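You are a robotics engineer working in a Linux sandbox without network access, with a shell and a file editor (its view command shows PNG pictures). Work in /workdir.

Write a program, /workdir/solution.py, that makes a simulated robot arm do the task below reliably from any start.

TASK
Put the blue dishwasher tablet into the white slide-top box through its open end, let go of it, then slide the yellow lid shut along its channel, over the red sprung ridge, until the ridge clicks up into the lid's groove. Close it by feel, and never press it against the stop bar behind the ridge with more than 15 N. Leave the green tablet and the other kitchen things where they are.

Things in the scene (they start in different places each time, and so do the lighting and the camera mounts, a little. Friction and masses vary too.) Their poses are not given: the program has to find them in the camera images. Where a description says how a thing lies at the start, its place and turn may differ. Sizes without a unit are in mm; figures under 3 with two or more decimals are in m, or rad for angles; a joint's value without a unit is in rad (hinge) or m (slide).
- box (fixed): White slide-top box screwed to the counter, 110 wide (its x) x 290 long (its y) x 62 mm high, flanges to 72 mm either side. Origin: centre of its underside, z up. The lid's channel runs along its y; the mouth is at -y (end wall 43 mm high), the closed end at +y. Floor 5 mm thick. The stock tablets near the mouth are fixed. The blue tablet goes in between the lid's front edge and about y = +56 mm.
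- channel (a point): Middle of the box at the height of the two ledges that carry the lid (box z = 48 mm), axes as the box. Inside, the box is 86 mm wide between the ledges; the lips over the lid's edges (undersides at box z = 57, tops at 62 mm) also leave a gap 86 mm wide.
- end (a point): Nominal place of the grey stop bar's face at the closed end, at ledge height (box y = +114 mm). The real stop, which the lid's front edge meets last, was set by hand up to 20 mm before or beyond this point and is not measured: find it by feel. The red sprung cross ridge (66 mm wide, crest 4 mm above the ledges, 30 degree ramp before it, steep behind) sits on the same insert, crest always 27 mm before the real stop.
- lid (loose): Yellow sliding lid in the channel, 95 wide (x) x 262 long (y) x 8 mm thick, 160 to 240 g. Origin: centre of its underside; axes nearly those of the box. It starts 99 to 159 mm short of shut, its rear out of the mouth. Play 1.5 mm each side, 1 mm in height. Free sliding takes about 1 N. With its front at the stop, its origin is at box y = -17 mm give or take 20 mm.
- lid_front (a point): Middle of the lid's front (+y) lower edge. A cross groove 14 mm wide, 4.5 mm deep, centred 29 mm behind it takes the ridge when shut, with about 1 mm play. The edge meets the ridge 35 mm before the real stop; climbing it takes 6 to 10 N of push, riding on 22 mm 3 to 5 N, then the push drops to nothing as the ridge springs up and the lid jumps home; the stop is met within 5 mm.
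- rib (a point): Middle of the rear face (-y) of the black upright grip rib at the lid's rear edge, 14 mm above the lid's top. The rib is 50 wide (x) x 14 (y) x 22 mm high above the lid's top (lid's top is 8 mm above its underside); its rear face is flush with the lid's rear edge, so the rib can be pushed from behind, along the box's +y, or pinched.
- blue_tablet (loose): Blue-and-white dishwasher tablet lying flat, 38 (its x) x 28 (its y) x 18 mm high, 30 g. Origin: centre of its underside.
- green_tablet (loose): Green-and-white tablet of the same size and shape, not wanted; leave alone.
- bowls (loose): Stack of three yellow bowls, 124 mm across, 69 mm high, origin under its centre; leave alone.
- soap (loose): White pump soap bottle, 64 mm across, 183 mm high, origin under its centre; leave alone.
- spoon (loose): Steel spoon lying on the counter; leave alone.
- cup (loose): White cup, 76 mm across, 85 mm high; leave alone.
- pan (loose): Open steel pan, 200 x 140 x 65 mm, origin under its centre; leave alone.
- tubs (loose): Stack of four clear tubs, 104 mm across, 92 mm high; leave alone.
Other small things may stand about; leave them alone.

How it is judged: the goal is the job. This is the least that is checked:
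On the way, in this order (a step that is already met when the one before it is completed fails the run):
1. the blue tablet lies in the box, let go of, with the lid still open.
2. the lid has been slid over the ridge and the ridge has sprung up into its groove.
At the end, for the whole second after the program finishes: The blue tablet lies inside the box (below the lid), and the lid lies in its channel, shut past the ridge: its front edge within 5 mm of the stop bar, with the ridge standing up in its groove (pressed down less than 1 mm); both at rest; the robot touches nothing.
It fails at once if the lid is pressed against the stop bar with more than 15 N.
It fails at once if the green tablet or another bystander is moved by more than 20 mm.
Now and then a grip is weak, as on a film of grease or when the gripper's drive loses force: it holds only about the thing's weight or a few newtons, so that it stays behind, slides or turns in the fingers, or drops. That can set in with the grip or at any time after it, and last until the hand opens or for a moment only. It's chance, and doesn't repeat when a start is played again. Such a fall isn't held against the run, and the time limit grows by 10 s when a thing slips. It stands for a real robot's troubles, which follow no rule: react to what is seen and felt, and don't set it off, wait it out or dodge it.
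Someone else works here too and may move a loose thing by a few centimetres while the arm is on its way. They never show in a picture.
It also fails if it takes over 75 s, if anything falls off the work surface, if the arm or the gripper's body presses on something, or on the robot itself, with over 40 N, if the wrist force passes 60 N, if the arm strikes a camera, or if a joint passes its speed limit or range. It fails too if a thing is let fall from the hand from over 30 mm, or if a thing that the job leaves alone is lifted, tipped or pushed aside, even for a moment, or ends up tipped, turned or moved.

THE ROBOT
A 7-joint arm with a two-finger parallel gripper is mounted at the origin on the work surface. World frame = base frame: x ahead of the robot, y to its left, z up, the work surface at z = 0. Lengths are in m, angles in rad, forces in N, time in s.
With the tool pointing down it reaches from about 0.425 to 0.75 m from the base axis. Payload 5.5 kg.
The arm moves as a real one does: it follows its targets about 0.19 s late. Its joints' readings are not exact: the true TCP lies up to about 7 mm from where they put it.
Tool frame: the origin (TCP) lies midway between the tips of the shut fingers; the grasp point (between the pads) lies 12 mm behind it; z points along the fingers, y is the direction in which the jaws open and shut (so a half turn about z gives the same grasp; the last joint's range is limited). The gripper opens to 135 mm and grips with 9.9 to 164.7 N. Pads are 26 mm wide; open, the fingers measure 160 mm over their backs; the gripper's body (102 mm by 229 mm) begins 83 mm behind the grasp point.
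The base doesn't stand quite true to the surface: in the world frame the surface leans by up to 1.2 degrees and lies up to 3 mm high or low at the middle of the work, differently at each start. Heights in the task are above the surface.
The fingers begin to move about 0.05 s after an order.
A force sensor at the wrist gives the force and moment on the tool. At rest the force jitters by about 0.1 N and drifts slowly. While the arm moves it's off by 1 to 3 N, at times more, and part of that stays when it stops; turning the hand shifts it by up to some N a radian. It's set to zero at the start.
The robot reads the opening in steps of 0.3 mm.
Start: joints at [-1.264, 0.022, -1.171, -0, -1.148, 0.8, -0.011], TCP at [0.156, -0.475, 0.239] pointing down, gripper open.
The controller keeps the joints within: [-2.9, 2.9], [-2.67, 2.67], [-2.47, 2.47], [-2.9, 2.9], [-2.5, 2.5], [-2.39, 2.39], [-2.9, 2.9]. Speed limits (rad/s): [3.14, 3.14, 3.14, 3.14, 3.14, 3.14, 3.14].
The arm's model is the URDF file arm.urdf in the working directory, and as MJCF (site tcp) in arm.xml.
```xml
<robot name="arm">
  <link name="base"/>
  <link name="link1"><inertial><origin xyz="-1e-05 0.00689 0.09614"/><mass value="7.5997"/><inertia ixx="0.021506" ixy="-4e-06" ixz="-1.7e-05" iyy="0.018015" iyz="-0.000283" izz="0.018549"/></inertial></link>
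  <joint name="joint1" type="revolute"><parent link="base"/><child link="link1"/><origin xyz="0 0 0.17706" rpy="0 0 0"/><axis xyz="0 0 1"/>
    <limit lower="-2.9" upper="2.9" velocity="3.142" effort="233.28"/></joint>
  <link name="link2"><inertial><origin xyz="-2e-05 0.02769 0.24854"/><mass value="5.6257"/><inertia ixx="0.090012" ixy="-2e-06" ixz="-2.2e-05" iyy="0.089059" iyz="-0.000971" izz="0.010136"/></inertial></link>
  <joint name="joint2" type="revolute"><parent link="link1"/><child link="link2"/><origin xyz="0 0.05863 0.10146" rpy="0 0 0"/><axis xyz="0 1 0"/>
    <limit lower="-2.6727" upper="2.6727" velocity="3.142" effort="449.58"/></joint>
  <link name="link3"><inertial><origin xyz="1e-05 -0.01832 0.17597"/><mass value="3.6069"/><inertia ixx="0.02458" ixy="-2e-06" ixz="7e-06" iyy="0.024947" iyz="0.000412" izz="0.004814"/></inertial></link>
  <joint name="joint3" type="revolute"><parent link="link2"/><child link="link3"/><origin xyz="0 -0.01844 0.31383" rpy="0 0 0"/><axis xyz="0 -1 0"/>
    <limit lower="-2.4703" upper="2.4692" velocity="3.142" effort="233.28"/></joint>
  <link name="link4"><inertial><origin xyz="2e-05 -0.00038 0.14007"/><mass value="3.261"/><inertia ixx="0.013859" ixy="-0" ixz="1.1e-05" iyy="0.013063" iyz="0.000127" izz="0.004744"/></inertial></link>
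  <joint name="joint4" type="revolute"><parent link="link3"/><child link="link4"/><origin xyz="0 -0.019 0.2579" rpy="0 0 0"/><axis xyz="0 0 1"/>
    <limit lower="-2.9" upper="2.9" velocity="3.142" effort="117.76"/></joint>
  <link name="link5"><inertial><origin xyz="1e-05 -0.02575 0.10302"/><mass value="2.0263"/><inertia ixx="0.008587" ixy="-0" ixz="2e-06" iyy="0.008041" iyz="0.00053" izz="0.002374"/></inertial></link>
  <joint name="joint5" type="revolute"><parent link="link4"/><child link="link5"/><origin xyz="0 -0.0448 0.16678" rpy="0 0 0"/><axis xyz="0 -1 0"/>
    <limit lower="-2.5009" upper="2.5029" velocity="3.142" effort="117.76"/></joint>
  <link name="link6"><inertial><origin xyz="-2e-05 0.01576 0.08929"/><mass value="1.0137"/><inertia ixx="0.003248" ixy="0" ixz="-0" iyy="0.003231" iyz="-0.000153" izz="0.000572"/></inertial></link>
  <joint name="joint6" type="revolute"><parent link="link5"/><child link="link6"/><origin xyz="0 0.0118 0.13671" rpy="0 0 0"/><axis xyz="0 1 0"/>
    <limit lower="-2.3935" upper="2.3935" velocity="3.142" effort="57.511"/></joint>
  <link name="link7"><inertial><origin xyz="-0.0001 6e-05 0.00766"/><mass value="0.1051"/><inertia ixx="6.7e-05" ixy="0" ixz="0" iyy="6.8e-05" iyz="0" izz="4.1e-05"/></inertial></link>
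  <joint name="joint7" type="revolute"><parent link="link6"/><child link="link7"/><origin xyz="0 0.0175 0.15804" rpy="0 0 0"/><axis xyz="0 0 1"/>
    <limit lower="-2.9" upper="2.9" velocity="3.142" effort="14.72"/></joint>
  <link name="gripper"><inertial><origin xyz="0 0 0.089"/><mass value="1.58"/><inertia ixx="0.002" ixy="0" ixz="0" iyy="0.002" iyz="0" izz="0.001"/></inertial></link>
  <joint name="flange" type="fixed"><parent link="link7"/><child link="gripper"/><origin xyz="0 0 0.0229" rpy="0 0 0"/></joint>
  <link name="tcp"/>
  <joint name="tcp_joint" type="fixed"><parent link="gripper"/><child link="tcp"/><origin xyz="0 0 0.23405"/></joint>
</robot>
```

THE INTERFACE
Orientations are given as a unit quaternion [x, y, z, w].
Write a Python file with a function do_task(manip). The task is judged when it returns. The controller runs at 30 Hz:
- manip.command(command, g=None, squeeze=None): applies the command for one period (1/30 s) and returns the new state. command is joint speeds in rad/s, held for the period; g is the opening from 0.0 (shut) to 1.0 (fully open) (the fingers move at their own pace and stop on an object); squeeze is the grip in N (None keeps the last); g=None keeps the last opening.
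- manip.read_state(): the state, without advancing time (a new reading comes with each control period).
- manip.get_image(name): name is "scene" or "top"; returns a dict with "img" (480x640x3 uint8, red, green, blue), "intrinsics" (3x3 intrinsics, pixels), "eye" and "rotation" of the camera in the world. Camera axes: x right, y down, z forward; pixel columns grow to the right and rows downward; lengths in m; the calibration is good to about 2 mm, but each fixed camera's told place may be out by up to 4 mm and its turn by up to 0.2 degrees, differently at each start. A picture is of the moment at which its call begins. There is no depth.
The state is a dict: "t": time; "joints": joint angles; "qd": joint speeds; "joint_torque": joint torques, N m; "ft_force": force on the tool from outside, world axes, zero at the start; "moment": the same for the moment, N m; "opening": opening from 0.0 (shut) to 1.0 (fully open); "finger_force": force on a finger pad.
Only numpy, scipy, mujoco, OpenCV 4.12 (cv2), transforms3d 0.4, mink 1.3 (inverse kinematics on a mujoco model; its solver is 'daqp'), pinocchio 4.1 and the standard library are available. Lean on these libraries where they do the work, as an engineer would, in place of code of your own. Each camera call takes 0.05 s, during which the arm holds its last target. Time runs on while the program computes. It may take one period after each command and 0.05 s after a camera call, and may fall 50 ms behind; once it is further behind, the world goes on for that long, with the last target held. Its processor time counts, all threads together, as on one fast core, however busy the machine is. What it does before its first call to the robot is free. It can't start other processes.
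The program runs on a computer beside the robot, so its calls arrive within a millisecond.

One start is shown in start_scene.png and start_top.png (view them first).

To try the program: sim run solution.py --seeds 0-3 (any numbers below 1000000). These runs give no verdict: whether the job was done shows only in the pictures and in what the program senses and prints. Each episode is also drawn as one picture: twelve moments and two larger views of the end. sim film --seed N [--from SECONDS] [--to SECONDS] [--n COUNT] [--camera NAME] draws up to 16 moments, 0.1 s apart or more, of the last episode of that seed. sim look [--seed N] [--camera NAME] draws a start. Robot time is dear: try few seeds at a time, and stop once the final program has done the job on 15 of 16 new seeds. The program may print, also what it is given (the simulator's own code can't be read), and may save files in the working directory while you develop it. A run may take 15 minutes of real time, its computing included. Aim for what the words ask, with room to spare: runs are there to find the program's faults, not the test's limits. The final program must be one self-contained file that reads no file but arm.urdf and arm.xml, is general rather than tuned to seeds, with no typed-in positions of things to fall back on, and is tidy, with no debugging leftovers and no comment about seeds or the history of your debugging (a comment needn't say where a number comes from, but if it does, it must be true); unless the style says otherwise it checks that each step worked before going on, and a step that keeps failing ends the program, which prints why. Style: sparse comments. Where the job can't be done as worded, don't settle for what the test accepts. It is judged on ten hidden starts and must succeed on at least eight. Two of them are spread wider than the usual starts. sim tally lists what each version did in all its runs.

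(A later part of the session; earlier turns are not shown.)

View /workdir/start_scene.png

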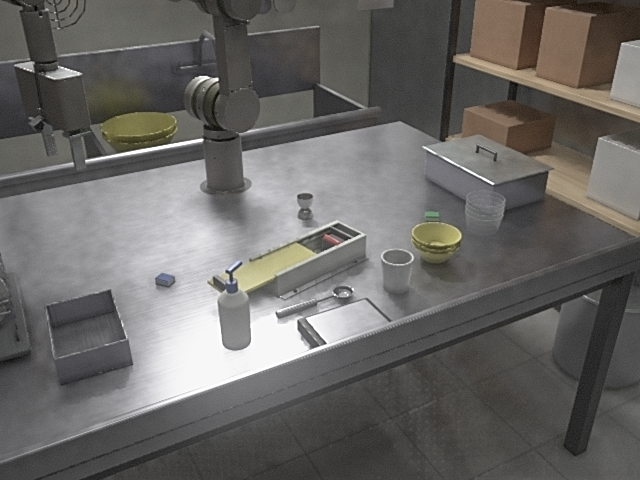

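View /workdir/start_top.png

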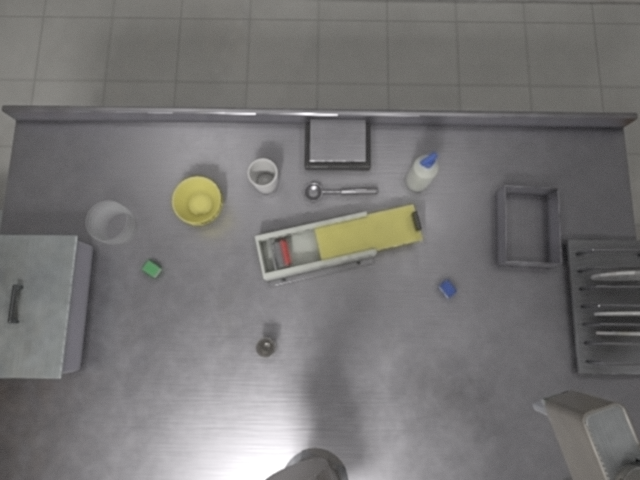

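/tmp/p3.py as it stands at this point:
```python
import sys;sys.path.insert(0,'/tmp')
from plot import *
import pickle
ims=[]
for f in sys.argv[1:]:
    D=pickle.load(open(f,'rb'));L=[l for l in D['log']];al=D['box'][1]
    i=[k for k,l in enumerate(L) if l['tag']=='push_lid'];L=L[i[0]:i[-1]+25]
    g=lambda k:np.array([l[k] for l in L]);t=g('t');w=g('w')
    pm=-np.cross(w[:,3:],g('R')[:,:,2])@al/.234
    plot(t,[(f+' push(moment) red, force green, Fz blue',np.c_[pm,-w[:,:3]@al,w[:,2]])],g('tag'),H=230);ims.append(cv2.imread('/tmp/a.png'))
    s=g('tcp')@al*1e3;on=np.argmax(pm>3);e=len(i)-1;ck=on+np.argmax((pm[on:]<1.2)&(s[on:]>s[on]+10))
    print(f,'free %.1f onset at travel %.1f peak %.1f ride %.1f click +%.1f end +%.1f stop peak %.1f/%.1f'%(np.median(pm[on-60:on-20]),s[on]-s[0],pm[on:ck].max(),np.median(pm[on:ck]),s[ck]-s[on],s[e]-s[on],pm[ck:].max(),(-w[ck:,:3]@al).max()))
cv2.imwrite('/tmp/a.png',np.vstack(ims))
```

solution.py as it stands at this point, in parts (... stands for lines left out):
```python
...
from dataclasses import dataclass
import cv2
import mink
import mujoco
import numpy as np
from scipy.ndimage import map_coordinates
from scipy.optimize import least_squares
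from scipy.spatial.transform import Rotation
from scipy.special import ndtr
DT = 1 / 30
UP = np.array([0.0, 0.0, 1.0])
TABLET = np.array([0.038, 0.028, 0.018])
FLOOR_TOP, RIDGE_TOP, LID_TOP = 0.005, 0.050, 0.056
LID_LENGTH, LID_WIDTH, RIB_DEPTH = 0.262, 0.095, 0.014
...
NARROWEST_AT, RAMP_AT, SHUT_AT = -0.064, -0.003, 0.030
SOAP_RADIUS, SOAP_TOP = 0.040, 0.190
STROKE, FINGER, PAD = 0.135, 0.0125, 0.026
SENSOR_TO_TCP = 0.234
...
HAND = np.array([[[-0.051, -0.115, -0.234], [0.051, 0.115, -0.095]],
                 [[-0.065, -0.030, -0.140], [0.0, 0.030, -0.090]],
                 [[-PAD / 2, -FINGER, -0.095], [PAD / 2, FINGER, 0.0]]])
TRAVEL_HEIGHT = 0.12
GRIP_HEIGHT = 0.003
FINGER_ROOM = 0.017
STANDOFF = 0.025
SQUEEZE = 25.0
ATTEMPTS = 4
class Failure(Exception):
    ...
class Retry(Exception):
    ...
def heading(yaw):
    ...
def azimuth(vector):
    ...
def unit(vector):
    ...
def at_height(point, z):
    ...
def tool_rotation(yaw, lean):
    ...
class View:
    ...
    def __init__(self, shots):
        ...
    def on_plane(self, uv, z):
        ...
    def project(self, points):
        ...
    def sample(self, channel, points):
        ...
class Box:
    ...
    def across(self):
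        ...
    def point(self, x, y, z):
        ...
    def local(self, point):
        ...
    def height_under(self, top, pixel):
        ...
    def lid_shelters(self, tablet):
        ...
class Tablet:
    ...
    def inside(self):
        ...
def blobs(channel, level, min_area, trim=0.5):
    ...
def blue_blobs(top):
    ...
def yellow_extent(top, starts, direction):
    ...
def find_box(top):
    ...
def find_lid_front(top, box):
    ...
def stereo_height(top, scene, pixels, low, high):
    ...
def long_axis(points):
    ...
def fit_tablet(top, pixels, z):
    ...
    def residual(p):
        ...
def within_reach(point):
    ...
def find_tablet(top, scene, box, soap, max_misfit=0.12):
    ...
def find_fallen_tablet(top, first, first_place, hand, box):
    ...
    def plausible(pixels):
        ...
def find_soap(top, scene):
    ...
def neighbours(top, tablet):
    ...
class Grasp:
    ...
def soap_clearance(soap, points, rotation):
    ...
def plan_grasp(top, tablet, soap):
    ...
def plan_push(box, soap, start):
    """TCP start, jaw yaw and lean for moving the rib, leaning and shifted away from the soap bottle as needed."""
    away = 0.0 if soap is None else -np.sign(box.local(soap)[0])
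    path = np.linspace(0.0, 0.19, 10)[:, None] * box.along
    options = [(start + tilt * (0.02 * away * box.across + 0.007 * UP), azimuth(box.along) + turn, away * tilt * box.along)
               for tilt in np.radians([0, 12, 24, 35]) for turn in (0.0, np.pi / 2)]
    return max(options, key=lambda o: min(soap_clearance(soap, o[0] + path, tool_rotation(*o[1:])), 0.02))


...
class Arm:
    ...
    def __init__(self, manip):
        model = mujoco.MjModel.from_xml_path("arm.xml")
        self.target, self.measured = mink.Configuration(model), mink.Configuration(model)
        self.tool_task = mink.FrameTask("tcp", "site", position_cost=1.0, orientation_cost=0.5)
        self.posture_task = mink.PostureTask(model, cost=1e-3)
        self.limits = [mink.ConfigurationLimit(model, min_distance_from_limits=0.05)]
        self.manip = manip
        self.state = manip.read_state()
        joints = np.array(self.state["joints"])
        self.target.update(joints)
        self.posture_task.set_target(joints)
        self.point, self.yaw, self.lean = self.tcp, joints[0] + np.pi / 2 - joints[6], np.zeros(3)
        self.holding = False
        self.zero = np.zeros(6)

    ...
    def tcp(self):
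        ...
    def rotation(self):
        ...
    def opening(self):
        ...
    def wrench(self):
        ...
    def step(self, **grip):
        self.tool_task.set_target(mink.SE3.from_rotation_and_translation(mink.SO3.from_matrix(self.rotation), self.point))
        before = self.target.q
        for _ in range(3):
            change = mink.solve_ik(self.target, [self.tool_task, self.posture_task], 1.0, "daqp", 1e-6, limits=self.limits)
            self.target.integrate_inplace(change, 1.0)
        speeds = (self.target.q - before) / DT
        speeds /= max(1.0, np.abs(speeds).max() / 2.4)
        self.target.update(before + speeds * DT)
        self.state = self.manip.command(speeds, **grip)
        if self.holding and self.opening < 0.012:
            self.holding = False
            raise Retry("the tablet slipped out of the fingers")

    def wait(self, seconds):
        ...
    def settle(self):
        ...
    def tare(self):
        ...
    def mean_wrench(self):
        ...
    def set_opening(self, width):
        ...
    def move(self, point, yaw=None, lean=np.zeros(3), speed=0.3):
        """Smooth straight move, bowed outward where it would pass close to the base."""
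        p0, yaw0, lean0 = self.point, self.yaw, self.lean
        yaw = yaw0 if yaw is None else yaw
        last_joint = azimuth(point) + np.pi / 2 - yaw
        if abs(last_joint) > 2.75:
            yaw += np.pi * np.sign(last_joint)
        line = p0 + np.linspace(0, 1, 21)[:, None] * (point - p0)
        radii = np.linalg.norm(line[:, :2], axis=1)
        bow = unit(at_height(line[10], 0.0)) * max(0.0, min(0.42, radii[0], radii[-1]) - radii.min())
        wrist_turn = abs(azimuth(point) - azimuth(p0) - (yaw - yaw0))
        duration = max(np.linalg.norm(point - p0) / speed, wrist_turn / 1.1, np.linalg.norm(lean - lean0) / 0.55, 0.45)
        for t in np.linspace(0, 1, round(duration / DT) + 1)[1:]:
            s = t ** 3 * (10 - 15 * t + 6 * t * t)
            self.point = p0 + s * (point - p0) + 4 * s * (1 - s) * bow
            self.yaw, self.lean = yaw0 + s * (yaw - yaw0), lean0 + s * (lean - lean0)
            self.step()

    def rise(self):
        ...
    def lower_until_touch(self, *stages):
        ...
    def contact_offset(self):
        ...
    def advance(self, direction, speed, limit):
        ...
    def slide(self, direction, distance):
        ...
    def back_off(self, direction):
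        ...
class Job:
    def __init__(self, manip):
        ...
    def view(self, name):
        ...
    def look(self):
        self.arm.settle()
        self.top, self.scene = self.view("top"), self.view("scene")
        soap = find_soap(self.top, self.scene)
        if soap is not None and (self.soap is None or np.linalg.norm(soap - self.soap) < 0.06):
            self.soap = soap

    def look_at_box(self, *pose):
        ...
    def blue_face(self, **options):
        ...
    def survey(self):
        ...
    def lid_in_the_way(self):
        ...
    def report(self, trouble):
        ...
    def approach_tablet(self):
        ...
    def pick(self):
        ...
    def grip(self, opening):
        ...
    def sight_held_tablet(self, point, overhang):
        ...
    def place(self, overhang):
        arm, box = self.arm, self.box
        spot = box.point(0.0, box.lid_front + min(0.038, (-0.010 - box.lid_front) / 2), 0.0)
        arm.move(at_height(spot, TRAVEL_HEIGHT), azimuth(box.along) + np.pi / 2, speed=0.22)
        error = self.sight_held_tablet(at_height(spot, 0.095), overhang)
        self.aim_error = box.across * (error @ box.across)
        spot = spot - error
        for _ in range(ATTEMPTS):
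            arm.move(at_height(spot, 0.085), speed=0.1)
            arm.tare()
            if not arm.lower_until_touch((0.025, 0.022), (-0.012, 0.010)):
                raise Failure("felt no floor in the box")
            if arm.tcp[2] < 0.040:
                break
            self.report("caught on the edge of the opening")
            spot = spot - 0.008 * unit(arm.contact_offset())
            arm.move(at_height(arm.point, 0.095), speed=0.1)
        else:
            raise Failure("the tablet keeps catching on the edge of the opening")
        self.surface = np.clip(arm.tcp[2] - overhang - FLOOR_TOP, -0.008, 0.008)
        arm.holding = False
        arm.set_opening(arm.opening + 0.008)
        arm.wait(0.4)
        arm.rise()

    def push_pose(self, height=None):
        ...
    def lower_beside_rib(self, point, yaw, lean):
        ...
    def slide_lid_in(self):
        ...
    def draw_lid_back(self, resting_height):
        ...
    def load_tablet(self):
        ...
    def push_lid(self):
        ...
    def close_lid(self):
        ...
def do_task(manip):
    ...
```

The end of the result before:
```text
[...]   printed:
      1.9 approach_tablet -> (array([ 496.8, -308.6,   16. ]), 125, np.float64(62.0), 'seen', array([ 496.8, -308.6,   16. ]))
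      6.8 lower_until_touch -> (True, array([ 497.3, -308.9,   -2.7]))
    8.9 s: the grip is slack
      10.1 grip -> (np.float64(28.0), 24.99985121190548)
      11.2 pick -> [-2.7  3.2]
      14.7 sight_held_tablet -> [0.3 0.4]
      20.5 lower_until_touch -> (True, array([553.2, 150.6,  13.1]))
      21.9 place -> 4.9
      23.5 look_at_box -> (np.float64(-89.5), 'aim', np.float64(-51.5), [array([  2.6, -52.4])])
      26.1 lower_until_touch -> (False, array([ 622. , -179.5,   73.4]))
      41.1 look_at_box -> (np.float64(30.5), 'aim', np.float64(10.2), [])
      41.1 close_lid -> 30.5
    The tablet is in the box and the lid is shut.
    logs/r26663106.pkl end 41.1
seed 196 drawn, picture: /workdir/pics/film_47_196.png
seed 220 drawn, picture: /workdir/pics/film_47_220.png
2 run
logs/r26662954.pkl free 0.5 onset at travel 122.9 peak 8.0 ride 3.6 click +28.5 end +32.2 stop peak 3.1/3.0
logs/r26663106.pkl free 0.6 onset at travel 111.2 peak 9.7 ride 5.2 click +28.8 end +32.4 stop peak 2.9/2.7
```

```bash
cd /workdir; sim film --seed 220 --from 21.5 --to 41 --n 9 --camera scene; python - <<'E'
import pickle,cv2,numpy as np
D=pickle.load(open('logs/r26662954.pkl','rb'))
S=[s[0]['img'] for t,n,tag,s in D['im'] if n=='scene']
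cv2.imwrite('/tmp/b.png',np.hstack([cv2.resize(i[60:380,130:450],None,fx=2,fy=2,interpolation=cv2.INTER_CUBIC) for i in (S[0],S[-2],S[-1])])[...,::-1])
E
ls -t pics | head -1
```

View /tmp/b.png

```text
picture: /workdir/pics/part_1_220.png
part_1_220.png
```

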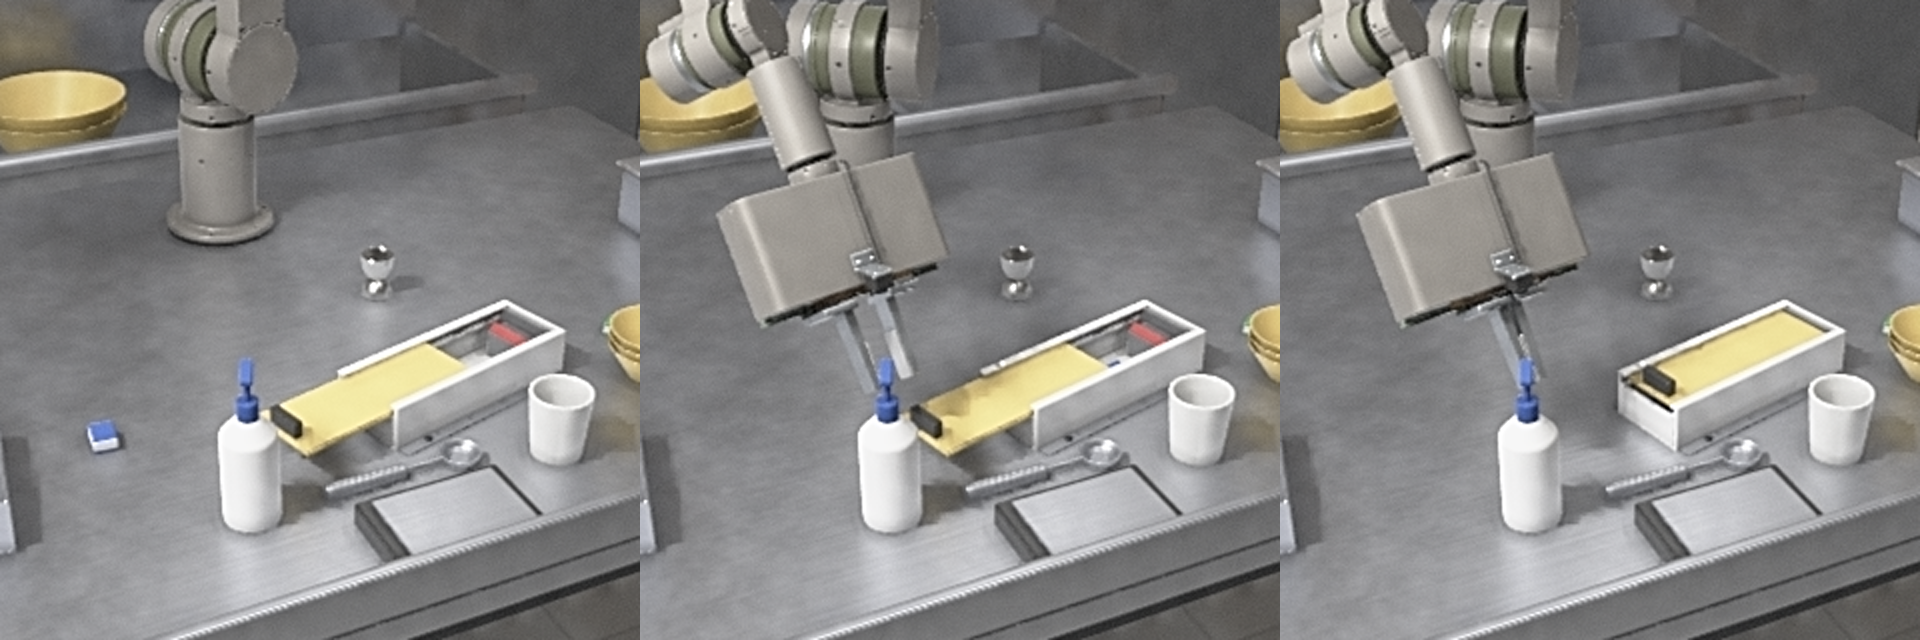

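```bash
cd /workdir; python - <<'E'
s=open('solution.py').read()
def rep(a,b,n=1):
    global s
    assert s.count(a)==n,(a,s.count(a)); s=s.replace(a,b)
rep('''        arm.wait(0.4)
        arm.rise()
''','''        arm.wait(0.4)
        arm.rise()
        arm.set_opening(0.0)
''')
rep('''        radii = np.linalg.norm(line[:, :2], axis=1)
        bow = unit(at_height(line[10], 0.0)) * max(0.0, min(0.42, radii[0], radii[-1]) - radii.min())
''','''        bow = np.zeros(3)
        for centre, radius in self.keep_clear.values():
            offsets = (line - centre) * [1, 1, 0]
            gaps = np.linalg.norm(offsets, axis=1)
            bow += unit(offsets[gaps.argmin()]) * max(0.0, min(radius, gaps[0], gaps[-1]) - gaps.min())
''')
rep("bowed outward where it would pass close to the base.","bowed aside where it would pass close to something tall.")
rep('''        self.holding = False
        self.zero''','''        self.keep_clear = {"base": (np.zeros(3), 0.42)}
        self.holding = False
        self.zero''')
rep('''            self.soap = soap
''','''            self.soap = soap
            self.arm.keep_clear["soap"] = soap, 0.12
''')
rep('''    options = [(start + tilt * (0.02 * away * box.across + 0.007 * UP), azimuth(box.along) + turn, away * tilt * box.along)
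''','''    shift = 0.02 * away * box.across + 0.007 * UP
    options = [(start + tilt * shift, azimuth(box.along) + turn, tilt * away * box.along)
''')
rep('''        self.tool_task.set_target(mink.SE3.from_rotation_and_translation(mink.SO3.from_matrix(self.rotation), self.point))
''','''        pose = mink.SE3.from_rotation_and_translation(mink.SO3.from_matrix(self.rotation), self.point)
        self.tool_task.set_target(pose)
''')
rep('''            change = mink.solve_ik(self.target, [self.tool_task, self.posture_task], 1.0, "daqp", 1e-6, limits=self.limits)
''','''            change = mink.solve_ik(self.target, [self.tool_task, self.posture_task], 1.0, "daqp",
                                   damping=1e-6, limits=self.limits)
''')
open('solution.py','w').write(s)
E
awk 'length>120{print FILENAME": "FNR": "length}' solution.py; sed -n '/^def plan_push/,/def rise/p' solution.py; sim run solution.py --seeds 1000-1003
```

```text
def plan_push(box, soap, start):
    """TCP start, jaw yaw and lean for moving the rib, leaning and shifted away from the soap bottle as needed."""
    away = 0.0 if soap is None else -np.sign(box.local(soap)[0])
    path = np.linspace(0.0, 0.19, 10)[:, None] * box.along
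    shift = 0.02 * away * box.across + 0.007 * UP
    options = [(start + tilt * shift, azimuth(box.along) + turn, tilt * away * box.along)
               for tilt in np.radians([0, 12, 24, 35]) for turn in (0.0, np.pi / 2)]
    return max(options, key=lambda o: min(soap_clearance(soap, o[0] + path, tool_rotation(*o[1:])), 0.02))


# Moving

class Arm:
    """Streams TCP targets to the arm as joint speeds."""

    def __init__(self, manip):
        model = mujoco.MjModel.from_xml_path("arm.xml")
        self.target, self.measured = mink.Configuration(model), mink.Configuration(model)
        self.tool_task = mink.FrameTask("tcp", "site", position_cost=1.0, orientation_cost=0.5)
        self.posture_task = mink.PostureTask(model, cost=1e-3)
        self.limits = [mink.ConfigurationLimit(model, min_distance_from_limits=0.05)]
        self.manip = manip
        self.state = manip.read_state()
        joints = np.array(self.state["joints"])
        self.target.update(joints)
        self.posture_task.set_target(joints)
        self.point, self.yaw, self.lean = self.tcp, joints[0] + np.pi / 2 - joints[6], np.zeros(3)
        self.keep_clear = {"base": (np.zeros(3), 0.42)}
        self.holding = False
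        self.zero = np.zeros(6)

    @property
    def tcp(self):
        self.measured.update(np.array(self.state["joints"]))
        return self.measured.get_transform_frame_to_world("tcp", "site").translation()

    @property
    def rotation(self):
        return tool_rotation(self.yaw, self.lean)

    @property
    def opening(self):
        return self.state["opening"] * STROKE

    @property
    def wrench(self):
        return np.r_[self.state["ft_force"], self.state["moment"]] - self.zero

    def step(self, **grip):
        pose = mink.SE3.from_rotation_and_translation(mink.SO3.from_matrix(self.rotation), self.point)
        self.tool_task.set_target(pose)
        before = self.target.q
        for _ in range(3):
            change = mink.solve_ik(self.target, [self.tool_task, self.posture_task], 1.0, "daqp",
                                   damping=1e-6, limits=self.limits)
            self.target.integrate_inplace(change, 1.0)
        speeds = (self.target.q - before) / DT
        speeds /= max(1.0, np.abs(speeds).max() / 2.4)
        self.target.update(before + speeds * DT)
        self.state = self.manip.command(speeds, **grip)
        if self.holding and self.opening < 0.012:
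            self.holding = False
            raise Retry("the tablet slipped out of the fingers")

    def wait(self, seconds):
        for _ in range(round(seconds / DT)):
            self.step()

    def settle(self):
        self.wait(0.2)
        for _ in range(15):
            if np.abs(self.state["qd"]).max() < 0.015:
                break
            self.step()

    def tare(self):
        self.settle()
        self.zero = self.zero + self.mean_wrench()

    def mean_wrench(self):
        readings = []
        for _ in range(4):
            self.step()
            readings.append(self.wrench)
        return np.mean(readings, axis=0)

    def set_opening(self, width):
        self.step(g=width / STROKE, squeeze=SQUEEZE)

    def move(self, point, yaw=None, lean=np.zeros(3), speed=0.3):
        """Smooth straight move, bowed aside where it would pass close to something tall."""
        p0, yaw0, lean0 = self.point, self.yaw, self.lean
        yaw = yaw0 if yaw is None else yaw
        last_joint = azimuth(point) + np.pi / 2 - yaw
        if abs(last_joint) > 2.75:
            yaw += np.pi * np.sign(last_joint)
        line = p0 + np.linspace(0, 1, 21)[:, None] * (point - p0)
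        bow = np.zeros(3)
        for centre, radius in self.keep_clear.values():
            offsets = (line - centre) * [1, 1, 0]
            gaps = np.linalg.norm(offsets, axis=1)
            bow += unit(offsets[gaps.argmin()]) * max(0.0, min(radius, gaps[0], gaps[-1]) - gaps.min())
        wrist_turn = abs(azimuth(point) - azimuth(p0) - (yaw - yaw0))
        duration = max(np.linalg.norm(point - p0) / speed, wrist_turn / 1.1, np.linalg.norm(lean - lean0) / 0.55, 0.45)
        for t in np.linspace(0, 1, round(duration / DT) + 1)[1:]:
            s = t ** 3 * (10 - 15 * t + 6 * t * t)
            self.point = p0 + s * (point - p0) + 4 * s * (1 - s) * bow
            self.yaw, self.lean = yaw0 + s * (yaw - yaw0), lean0 + s * (lean - lean0)
            self.step()

    def rise(self):
seed 1000: ran (46.57 s)
  peaks (forces smoothed over 0.04 s; joint_speed as a share of its limit): {'wrist_N': 18.16, 'joint_speed': 0.45}; upsets: ['blue_tablet was moved 30 mm at 2.8 s']
  printed:
    The tablet is in the box and the lid is shut.
seed 1001: ran (45.5 s)
  peaks (forces smoothed over 0.04 s; joint_speed as a share of its limit): {'wrist_N': 14.68, 'joint_speed': 0.66}; upsets: ['blue_tablet was moved 31 mm at 2.5 s']
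  printed:
    The tablet is in the box and the lid is shut.
seed 1002: ran (43.9 s)
  peaks (forces smoothed over 0.04 s; joint_speed as a share of its limit): {'wrist_N': 14.17, 'joint_speed': 0.65}
  printed:
    The tablet is in the box and the lid is shut.
seed 1003: ran (44.33 s)
  peaks (forces smoothed over 0.04 s; joint_speed as a share of its limit): {'wrist_N': 12.32, 'joint_speed': 0.51}; upsets: ['blue_tablet was moved 34 mm at 2.6 s']
  printed:
    The tablet is in the box and the lid is shut.
seed 1000 drawn, picture: /workdir/pics/film_51_1000.png
seed 1001 drawn, picture: /workdir/pics/film_51_1001.png
seed 1002 drawn, picture: /workdir/pics/film_51_1002.png
seed 1003 drawn, picture: /workdir/pics/film_51_1003.png
4 run
```

```bash
cd /workdir; sim run solution.py --seeds 1004-1007; cat > /tmp/ends.py <<'E'
import sys,glob,cv2,numpy as np
T=[]
for s in range(int(sys.argv[1]),int(sys.argv[2])+1):
    im=cv2.imread(sorted(glob.glob(f'/workdir/pics/film_*_{s}.png'))[-1])
    a=cv2.resize(im[100:360,0:600][:0] if 0 else im[760:1020,60:540],(640,347),interpolation=cv2.INTER_CUBIC);cv2.putText(a,str(s),(5,20),0,.7,(0,255,255),2)
    s0=cv2.resize(im[70:190,30:270],(320,160),interpolation=cv2.INTER_CUBIC);s1=cv2.resize(im[520:640,930:1170],(320,160),interpolation=cv2.INTER_CUBIC)
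    T.append(np.vstack([a,np.hstack([s0,s1])]))
while len(T)%3: T.append(T[0]*0)
cv2.imwrite('/tmp/a.png',np.vstack([np.hstack(T[i:i+3]) for i in range(0,len(T),3)]))
E
python /tmp/ends.py 1000 1007
```

View /tmp/a.png

```text
seed 1004: ran (42.17 s)
  peaks (forces smoothed over 0.04 s; joint_speed as a share of its limit): {'wrist_N': 12.86, 'joint_speed': 0.62}; upsets: ['blue_tablet was moved 32 mm at 1.4 s']
  printed:
    The tablet is in the box and the lid is shut.
seed 1005: ran (44.13 s)
  peaks (forces smoothed over 0.04 s; joint_speed as a share of its limit): {'wrist_N': 13.39, 'joint_speed': 0.66}
  printed:
    The tablet is in the box and the lid is shut.
seed 1006: ran (44.0 s)
  peaks (forces smoothed over 0.04 s; joint_speed as a share of its limit): {'wrist_N': 12.89, 'joint_speed': 0.65}; upsets: ['blue_tablet was moved 27 mm at 2.6 s']
  printed:
    The tablet is in the box and the lid is shut.
seed 1007: ran (59.27 s)
  peaks (forces smoothed over 0.04 s; joint_speed as a share of its limit): {'wrist_N': 12.81, 'joint_speed': 0.47}; upsets: ['blue_tablet was moved 19 mm at 1.3 s']
  printed:
    0.2 s: sliding the lid in to get at the tablet
    The tablet is in the box and the lid is shut.
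seed 1004 drawn, picture: /workdir/pics/film_55_1004.png
seed 1005 drawn, picture: /workdir/pics/film_55_1005.png
seed 1006 drawn, picture: /workdir/pics/film_55_1006.png
seed 1007 drawn, picture: /workdir/pics/film_55_1007.png
4 run
```

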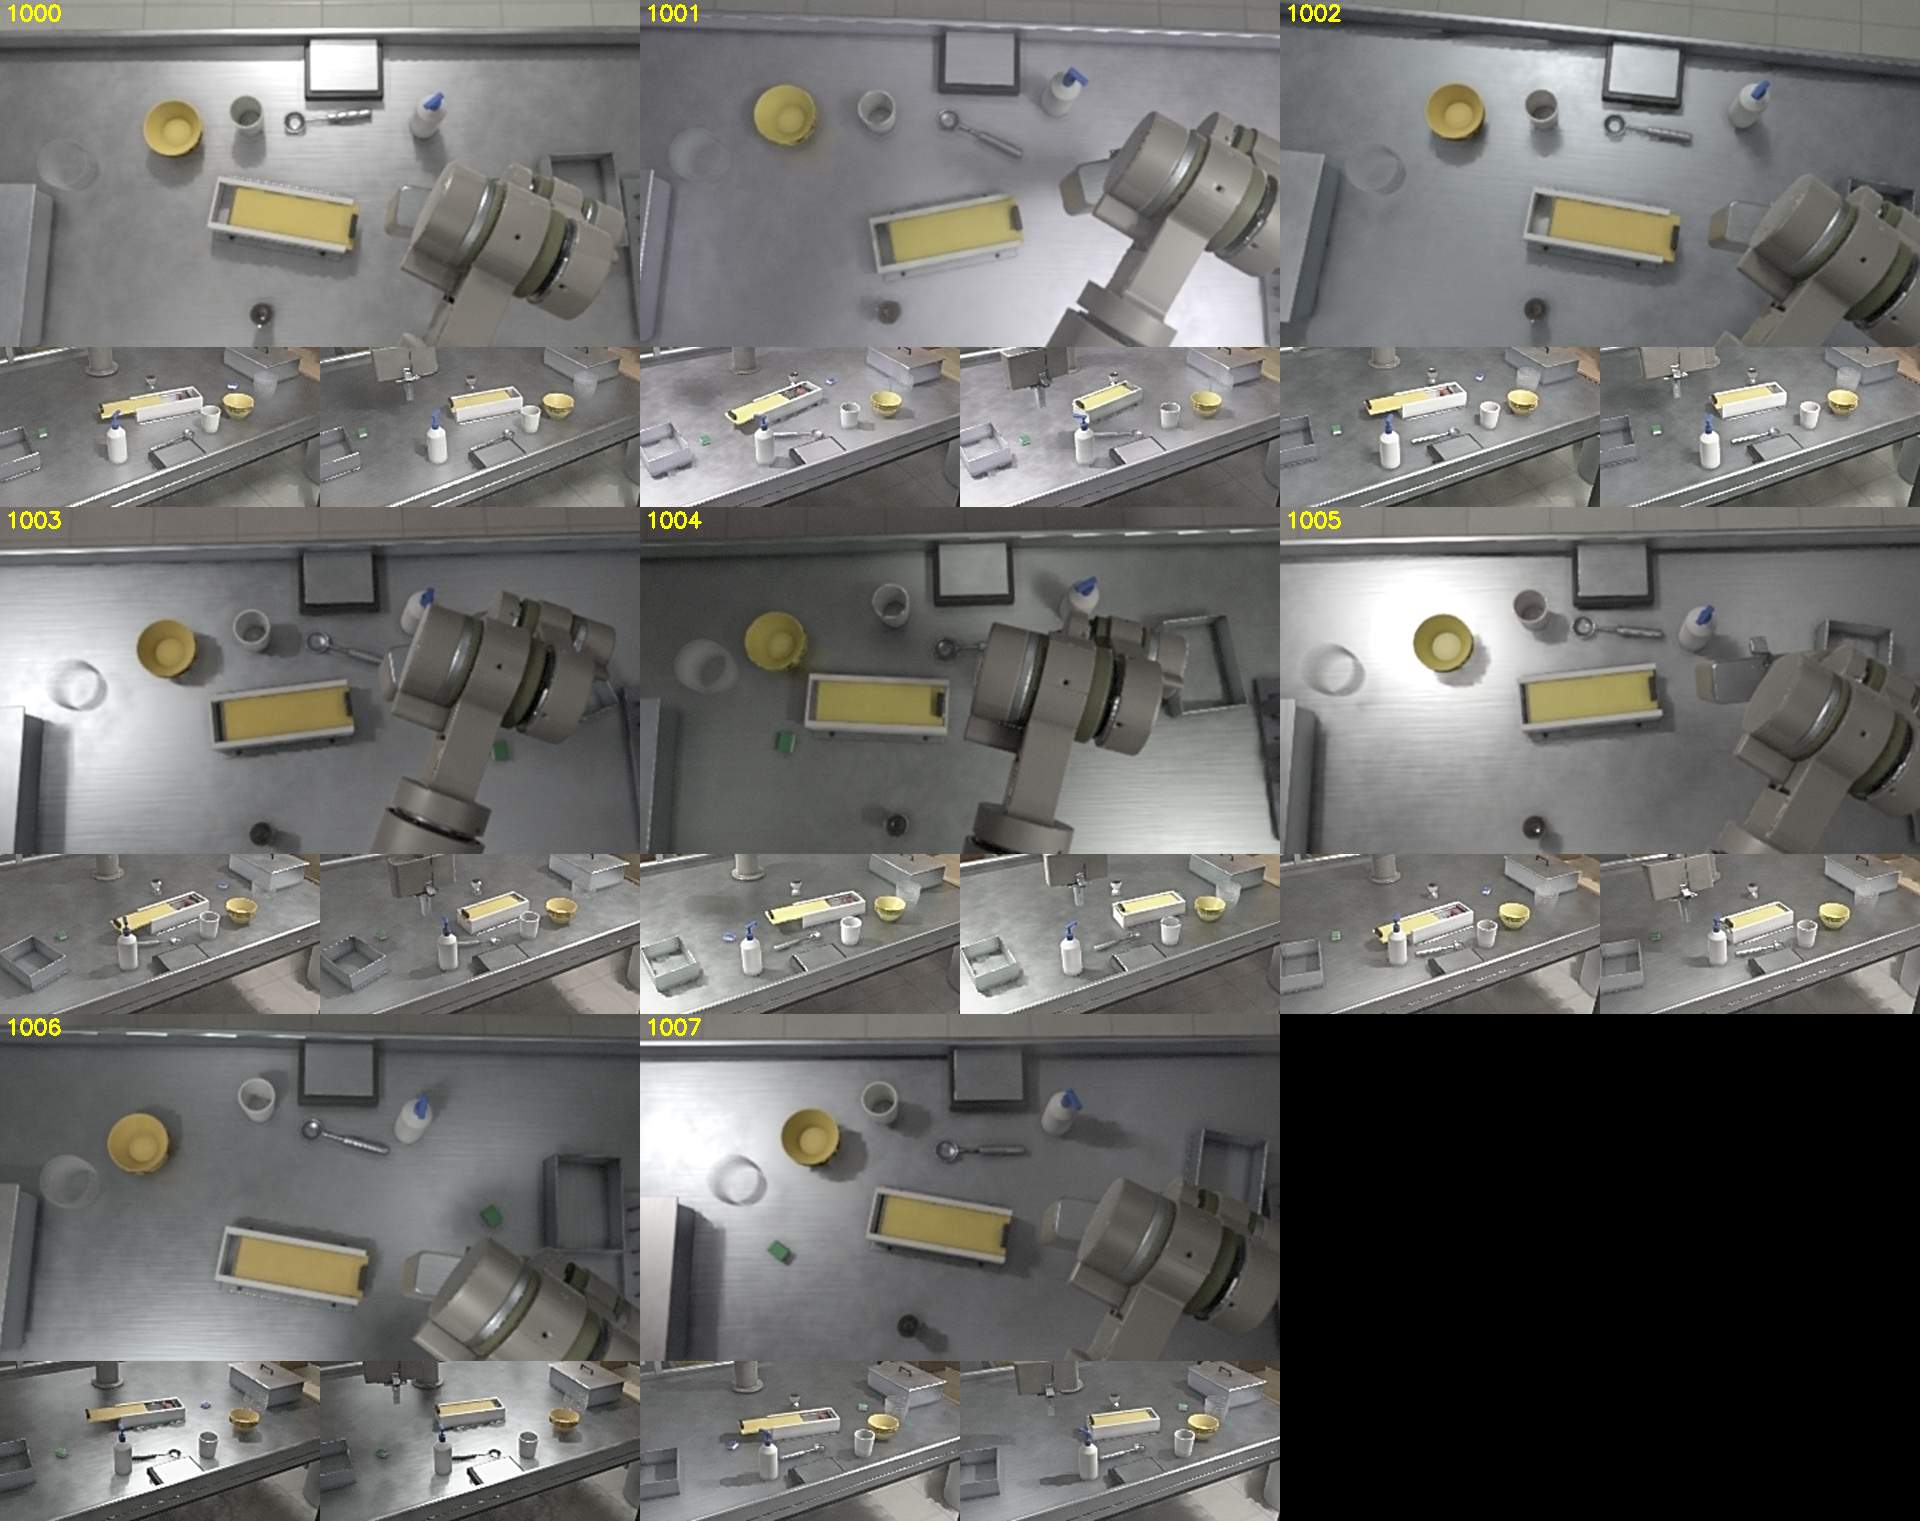

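```bash
cd /workdir; sim run solution.py --seeds 1008-1011 | grep -v drawn; sim run solution.py --seeds 1012-1015 | grep -v drawn; python /tmp/ends.py 1008 1015
```

View /tmp/a.png

```text
seed 1008: ran (43.83 s)
  peaks (forces smoothed over 0.04 s; joint_speed as a share of its limit): {'wrist_N': 14.8, 'joint_speed': 0.63}; upsets: ['blue_tablet was moved 19 mm at 2.4 s']
  printed:
    The tablet is in the box and the lid is shut.
seed 1009: ran (44.37 s)
  peaks (forces smoothed over 0.04 s; joint_speed as a share of its limit): {'wrist_N': 13.05, 'joint_speed': 0.48}; upsets: ['blue_tablet was moved 32 mm at 2.7 s']
  printed:
    The tablet is in the box and the lid is shut.
seed 1010: ran (42.13 s)
  peaks (forces smoothed over 0.04 s; joint_speed as a share of its limit): {'wrist_N': 12.08, 'joint_speed': 0.59}
  printed:
    The tablet is in the box and the lid is shut.
seed 1011: ran (40.63 s)
  peaks (forces smoothed over 0.04 s; joint_speed as a share of its limit): {'wrist_N': 11.3, 'joint_speed': 0.51}; upsets: ['blue_tablet was moved 32 mm at 1.4 s']
  printed:
    The tablet is in the box and the lid is shut.
4 run
seed 1012: ran (43.97 s)
  peaks (forces smoothed over 0.04 s; joint_speed as a share of its limit): {'wrist_N': 11.76, 'joint_speed': 0.65}
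  printed:
    The tablet is in the box and the lid is shut.
seed 1013: ran (41.53 s)
  peaks (forces smoothed over 0.04 s; joint_speed as a share of its limit): {'wrist_N': 17.75, 'joint_speed': 0.46}; upsets: ['blue_tablet was moved 30 mm at 1.1 s']
  printed:
    The tablet is in the box and the lid is shut.
seed 1014: ran (45.23 s)
  peaks (forces smoothed over 0.04 s; joint_speed as a share of its limit): {'wrist_N': 11.18, 'joint_speed': 0.64}
  printed:
    The tablet is in the box and the lid is shut.
seed 1015: ran (42.03 s)
  peaks (forces smoothed over 0.04 s; joint_speed as a share of its limit): {'wrist_N': 12.47, 'joint_speed': 0.6}; upsets: ['blue_tablet was moved 29 mm at 2.5 s']
  printed:
    The tablet is in the box and the lid is shut.
4 run
```

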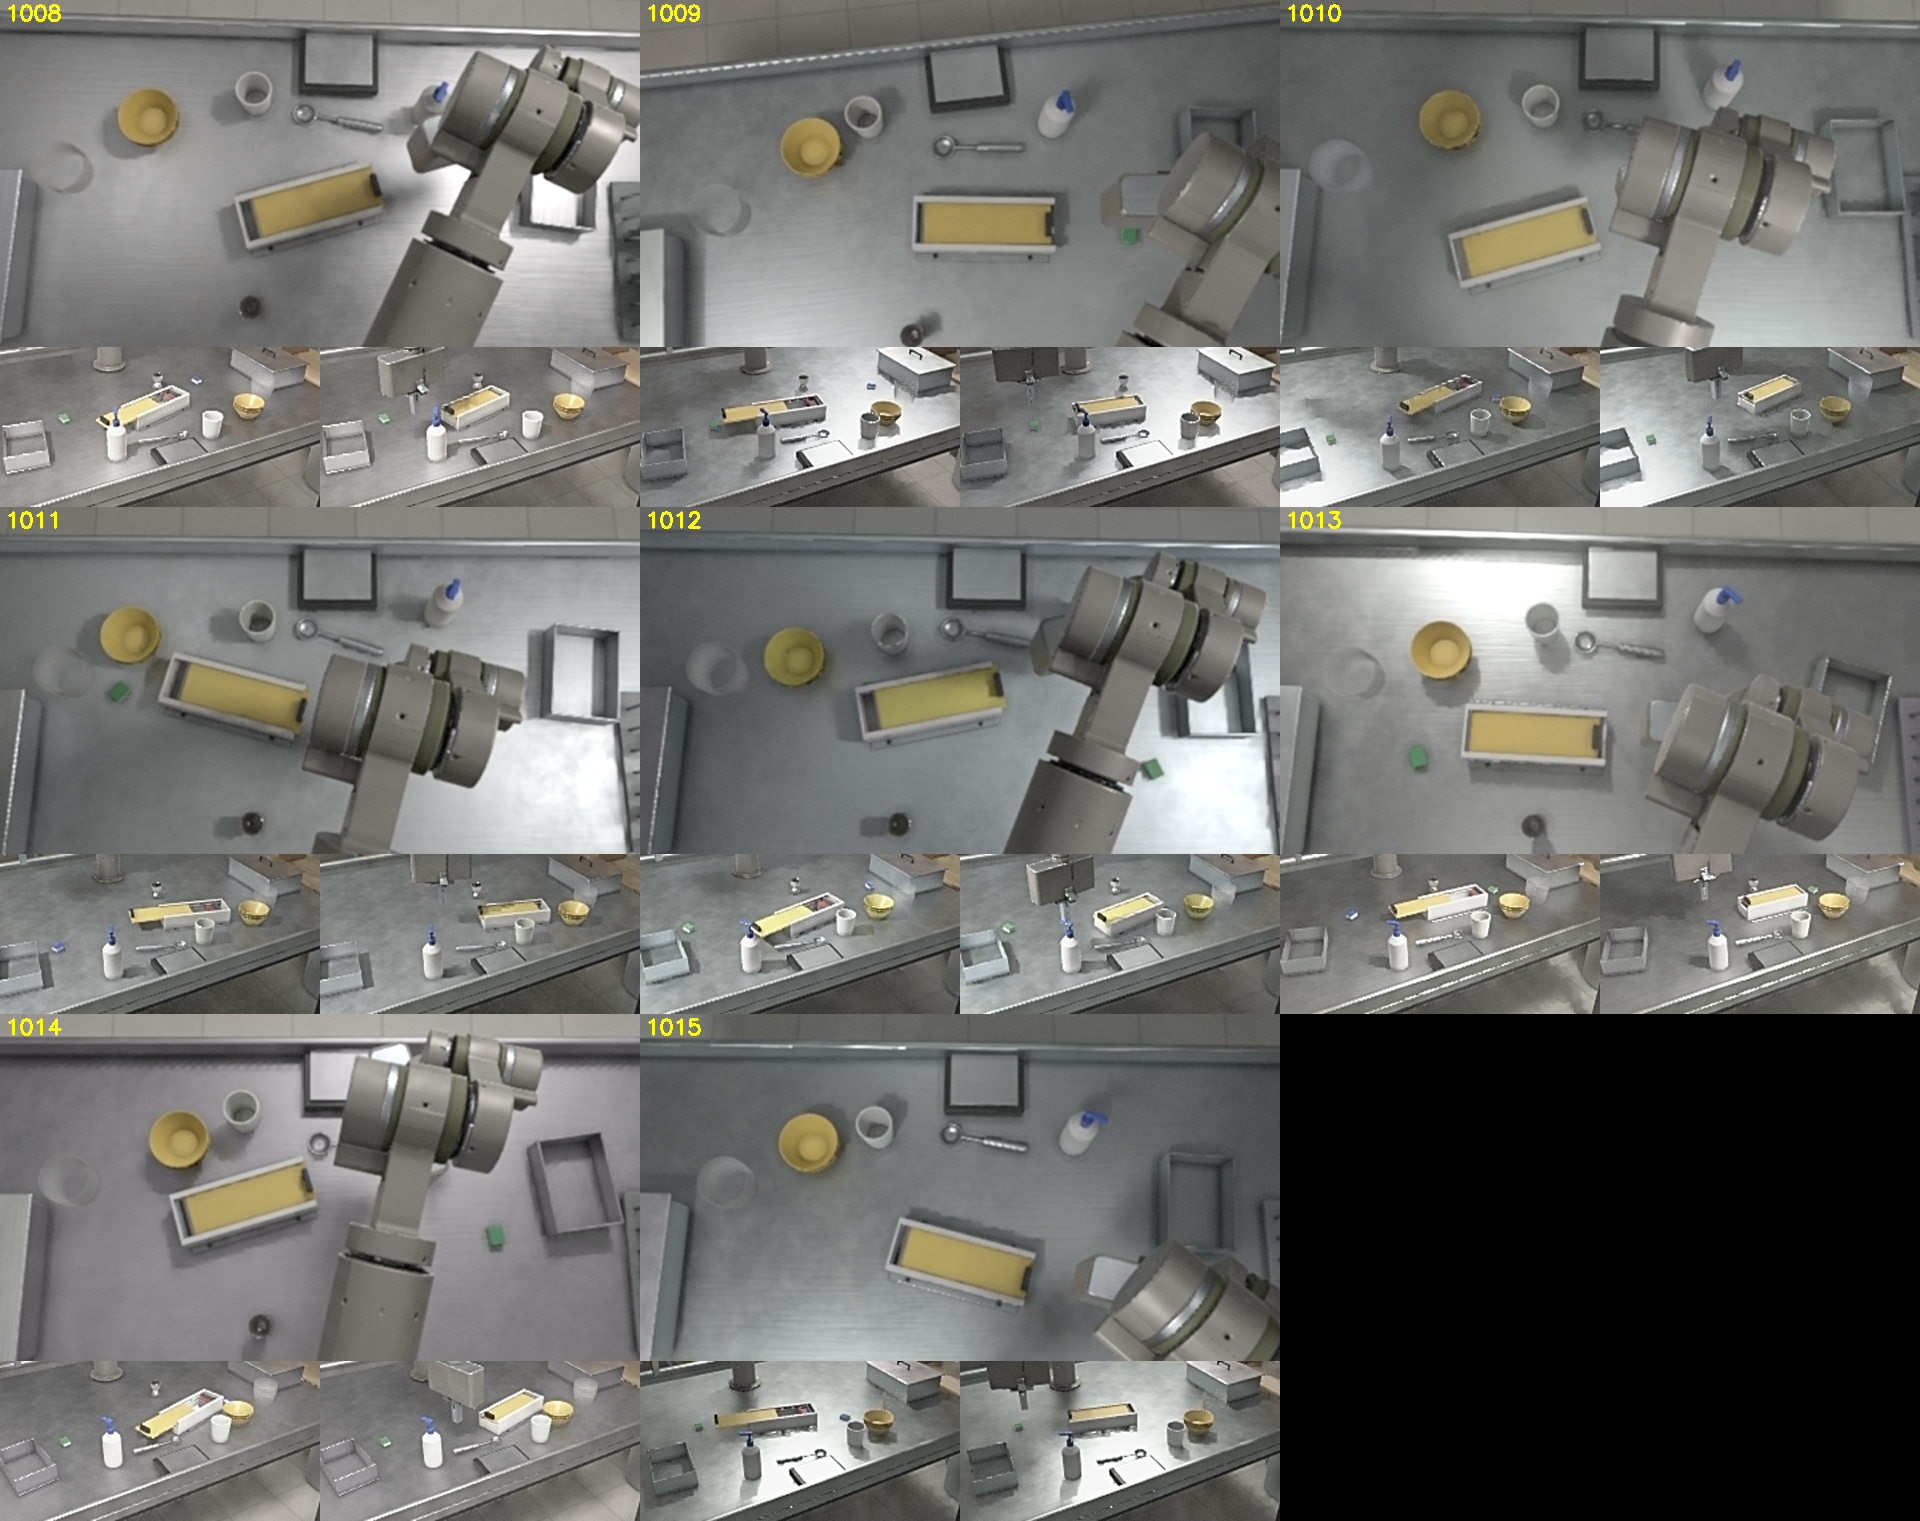

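```bash
cd /workdir; rm -rf data logs old dev*.py exp1.py grab.py inj*.py perc.py log.pkl __pycache__; ls; sim tally solution.py | tail -8; grep -n "#" solution.py; wc -l solution.py
```

```text
arm.urdf
arm.xml
pics
solution.py
start_scene.png
start_top.png
version 7, devA.py: 1 runs, on seeds 18; peak wrist force 14 N, highest fall 39 mm, largest shift of a thing to be left alone 0 mm
version 8, devB.py: 1 runs, on seeds 6; peak wrist force 13 N, highest fall 52 mm, largest shift of a thing to be left alone 0 mm
version 9, devA.py: 1 runs, on seeds 18; peak wrist force 15 N, highest fall 39 mm, largest shift of a thing to be left alone 0 mm
version 10, devB.py: 1 runs, on seeds 11; peak wrist force 19 N, highest fall 0 mm, largest shift of a thing to be left alone 0 mm
version 11, devC.py: 1 runs, on seeds 20; peak wrist force 31 N, highest fall 0 mm, largest shift of a thing to be left alone 0 mm
version 12, dev.py: 4 runs, on seeds 11,130,202,221; peak wrist force 14 N, highest fall 0 mm, largest shift of a thing to be left alone 0 mm
version 13, dev.py: 2 runs, on seeds 196,220; peak wrist force 13 N, highest fall 0 mm, largest shift of a thing to be left alone 0 mm
version 14, solution.py as it stands: 16 runs, on seeds 1000-1015; peak wrist force 18 N, highest fall 0 mm, largest shift of a thing to be left alone 0 mm
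19:# The lid's front edge, from the middle of the red ridge: just open enough to load, at the ramp, and shut.
25:# Corners of the gripper's body, the bracket on its side and the shut fingers, in the tool frame.
68:# Seeing
248:        # On the lid, yellow bleeds into the face and spoils its shape.
277:    # The patch takes in the shadow; the upper face is its blue part or else its lightest.
306:    # Edges that stay close to the tablet are its own shadow.
311:# Planning
361:# Moving
503:# The job
577:        # After a miss, if the tablet has not moved, aim off by what the fingers felt.
593:        # The joints stick on small reversals, so the grip height is reached from well above.
630:        # The far end of the blue face is shaded and partly hidden, so its near edge is measured.
740:        # From here the lid's place is known by feel.
744:        # A slipping joint makes the push dip too; only after the click does it stay low as the hand moves on.
780 solution.py
```

```bash
cd /workdir; sim tally
```

```text
versions 1-2: 26 runs
version 3, exp1.py: 1 runs, on seeds 0; peak wrist force 16 N, highest fall 0 mm, largest shift of a thing to be left alone 0 mm
version 4, dev.py: 6 runs, on seeds 1-2,9,14,16,23; peak wrist force 16 N, highest fall 0 mm, largest shift of a thing to be left alone 0 mm
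version 5, devA.py: 2 runs, on seeds 3,13; peak wrist force 14 N, highest fall 40 mm, largest shift of a thing to be left alone 0 mm
version 6, devB.py: 1 runs, on seeds 6; peak wrist force 13 N, highest fall 0 mm, largest shift of a thing to be left alone 0 mm
version 7, devA.py: 1 runs, on seeds 18; peak wrist force 14 N, highest fall 39 mm, largest shift of a thing to be left alone 0 mm
version 8, devB.py: 1 runs, on seeds 6; peak wrist force 13 N, highest fall 52 mm, largest shift of a thing to be left alone 0 mm
version 9, devA.py: 1 runs, on seeds 18; peak wrist force 15 N, highest fall 39 mm, largest shift of a thing to be left alone 0 mm
version 10, devB.py: 1 runs, on seeds 11; peak wrist force 19 N, highest fall 0 mm, largest shift of a thing to be left alone 0 mm
version 11, devC.py: 1 runs, on seeds 20; peak wrist force 31 N, highest fall 0 mm, largest shift of a thing to be left alone 0 mm
version 12, dev.py: 4 runs, on seeds 11,130,202,221; peak wrist force 14 N, highest fall 0 mm, largest shift of a thing to be left alone 0 mm
version 13, dev.py: 2 runs, on seeds 196,220; peak wrist force 13 N, highest fall 0 mm, largest shift of a thing to be left alone 0 mm
version 14, solution.py as it stands: 16 runs, on seeds 1000-1015; peak wrist force 18 N, highest fall 0 mm, largest shift of a thing to be left alone 0 mm
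```

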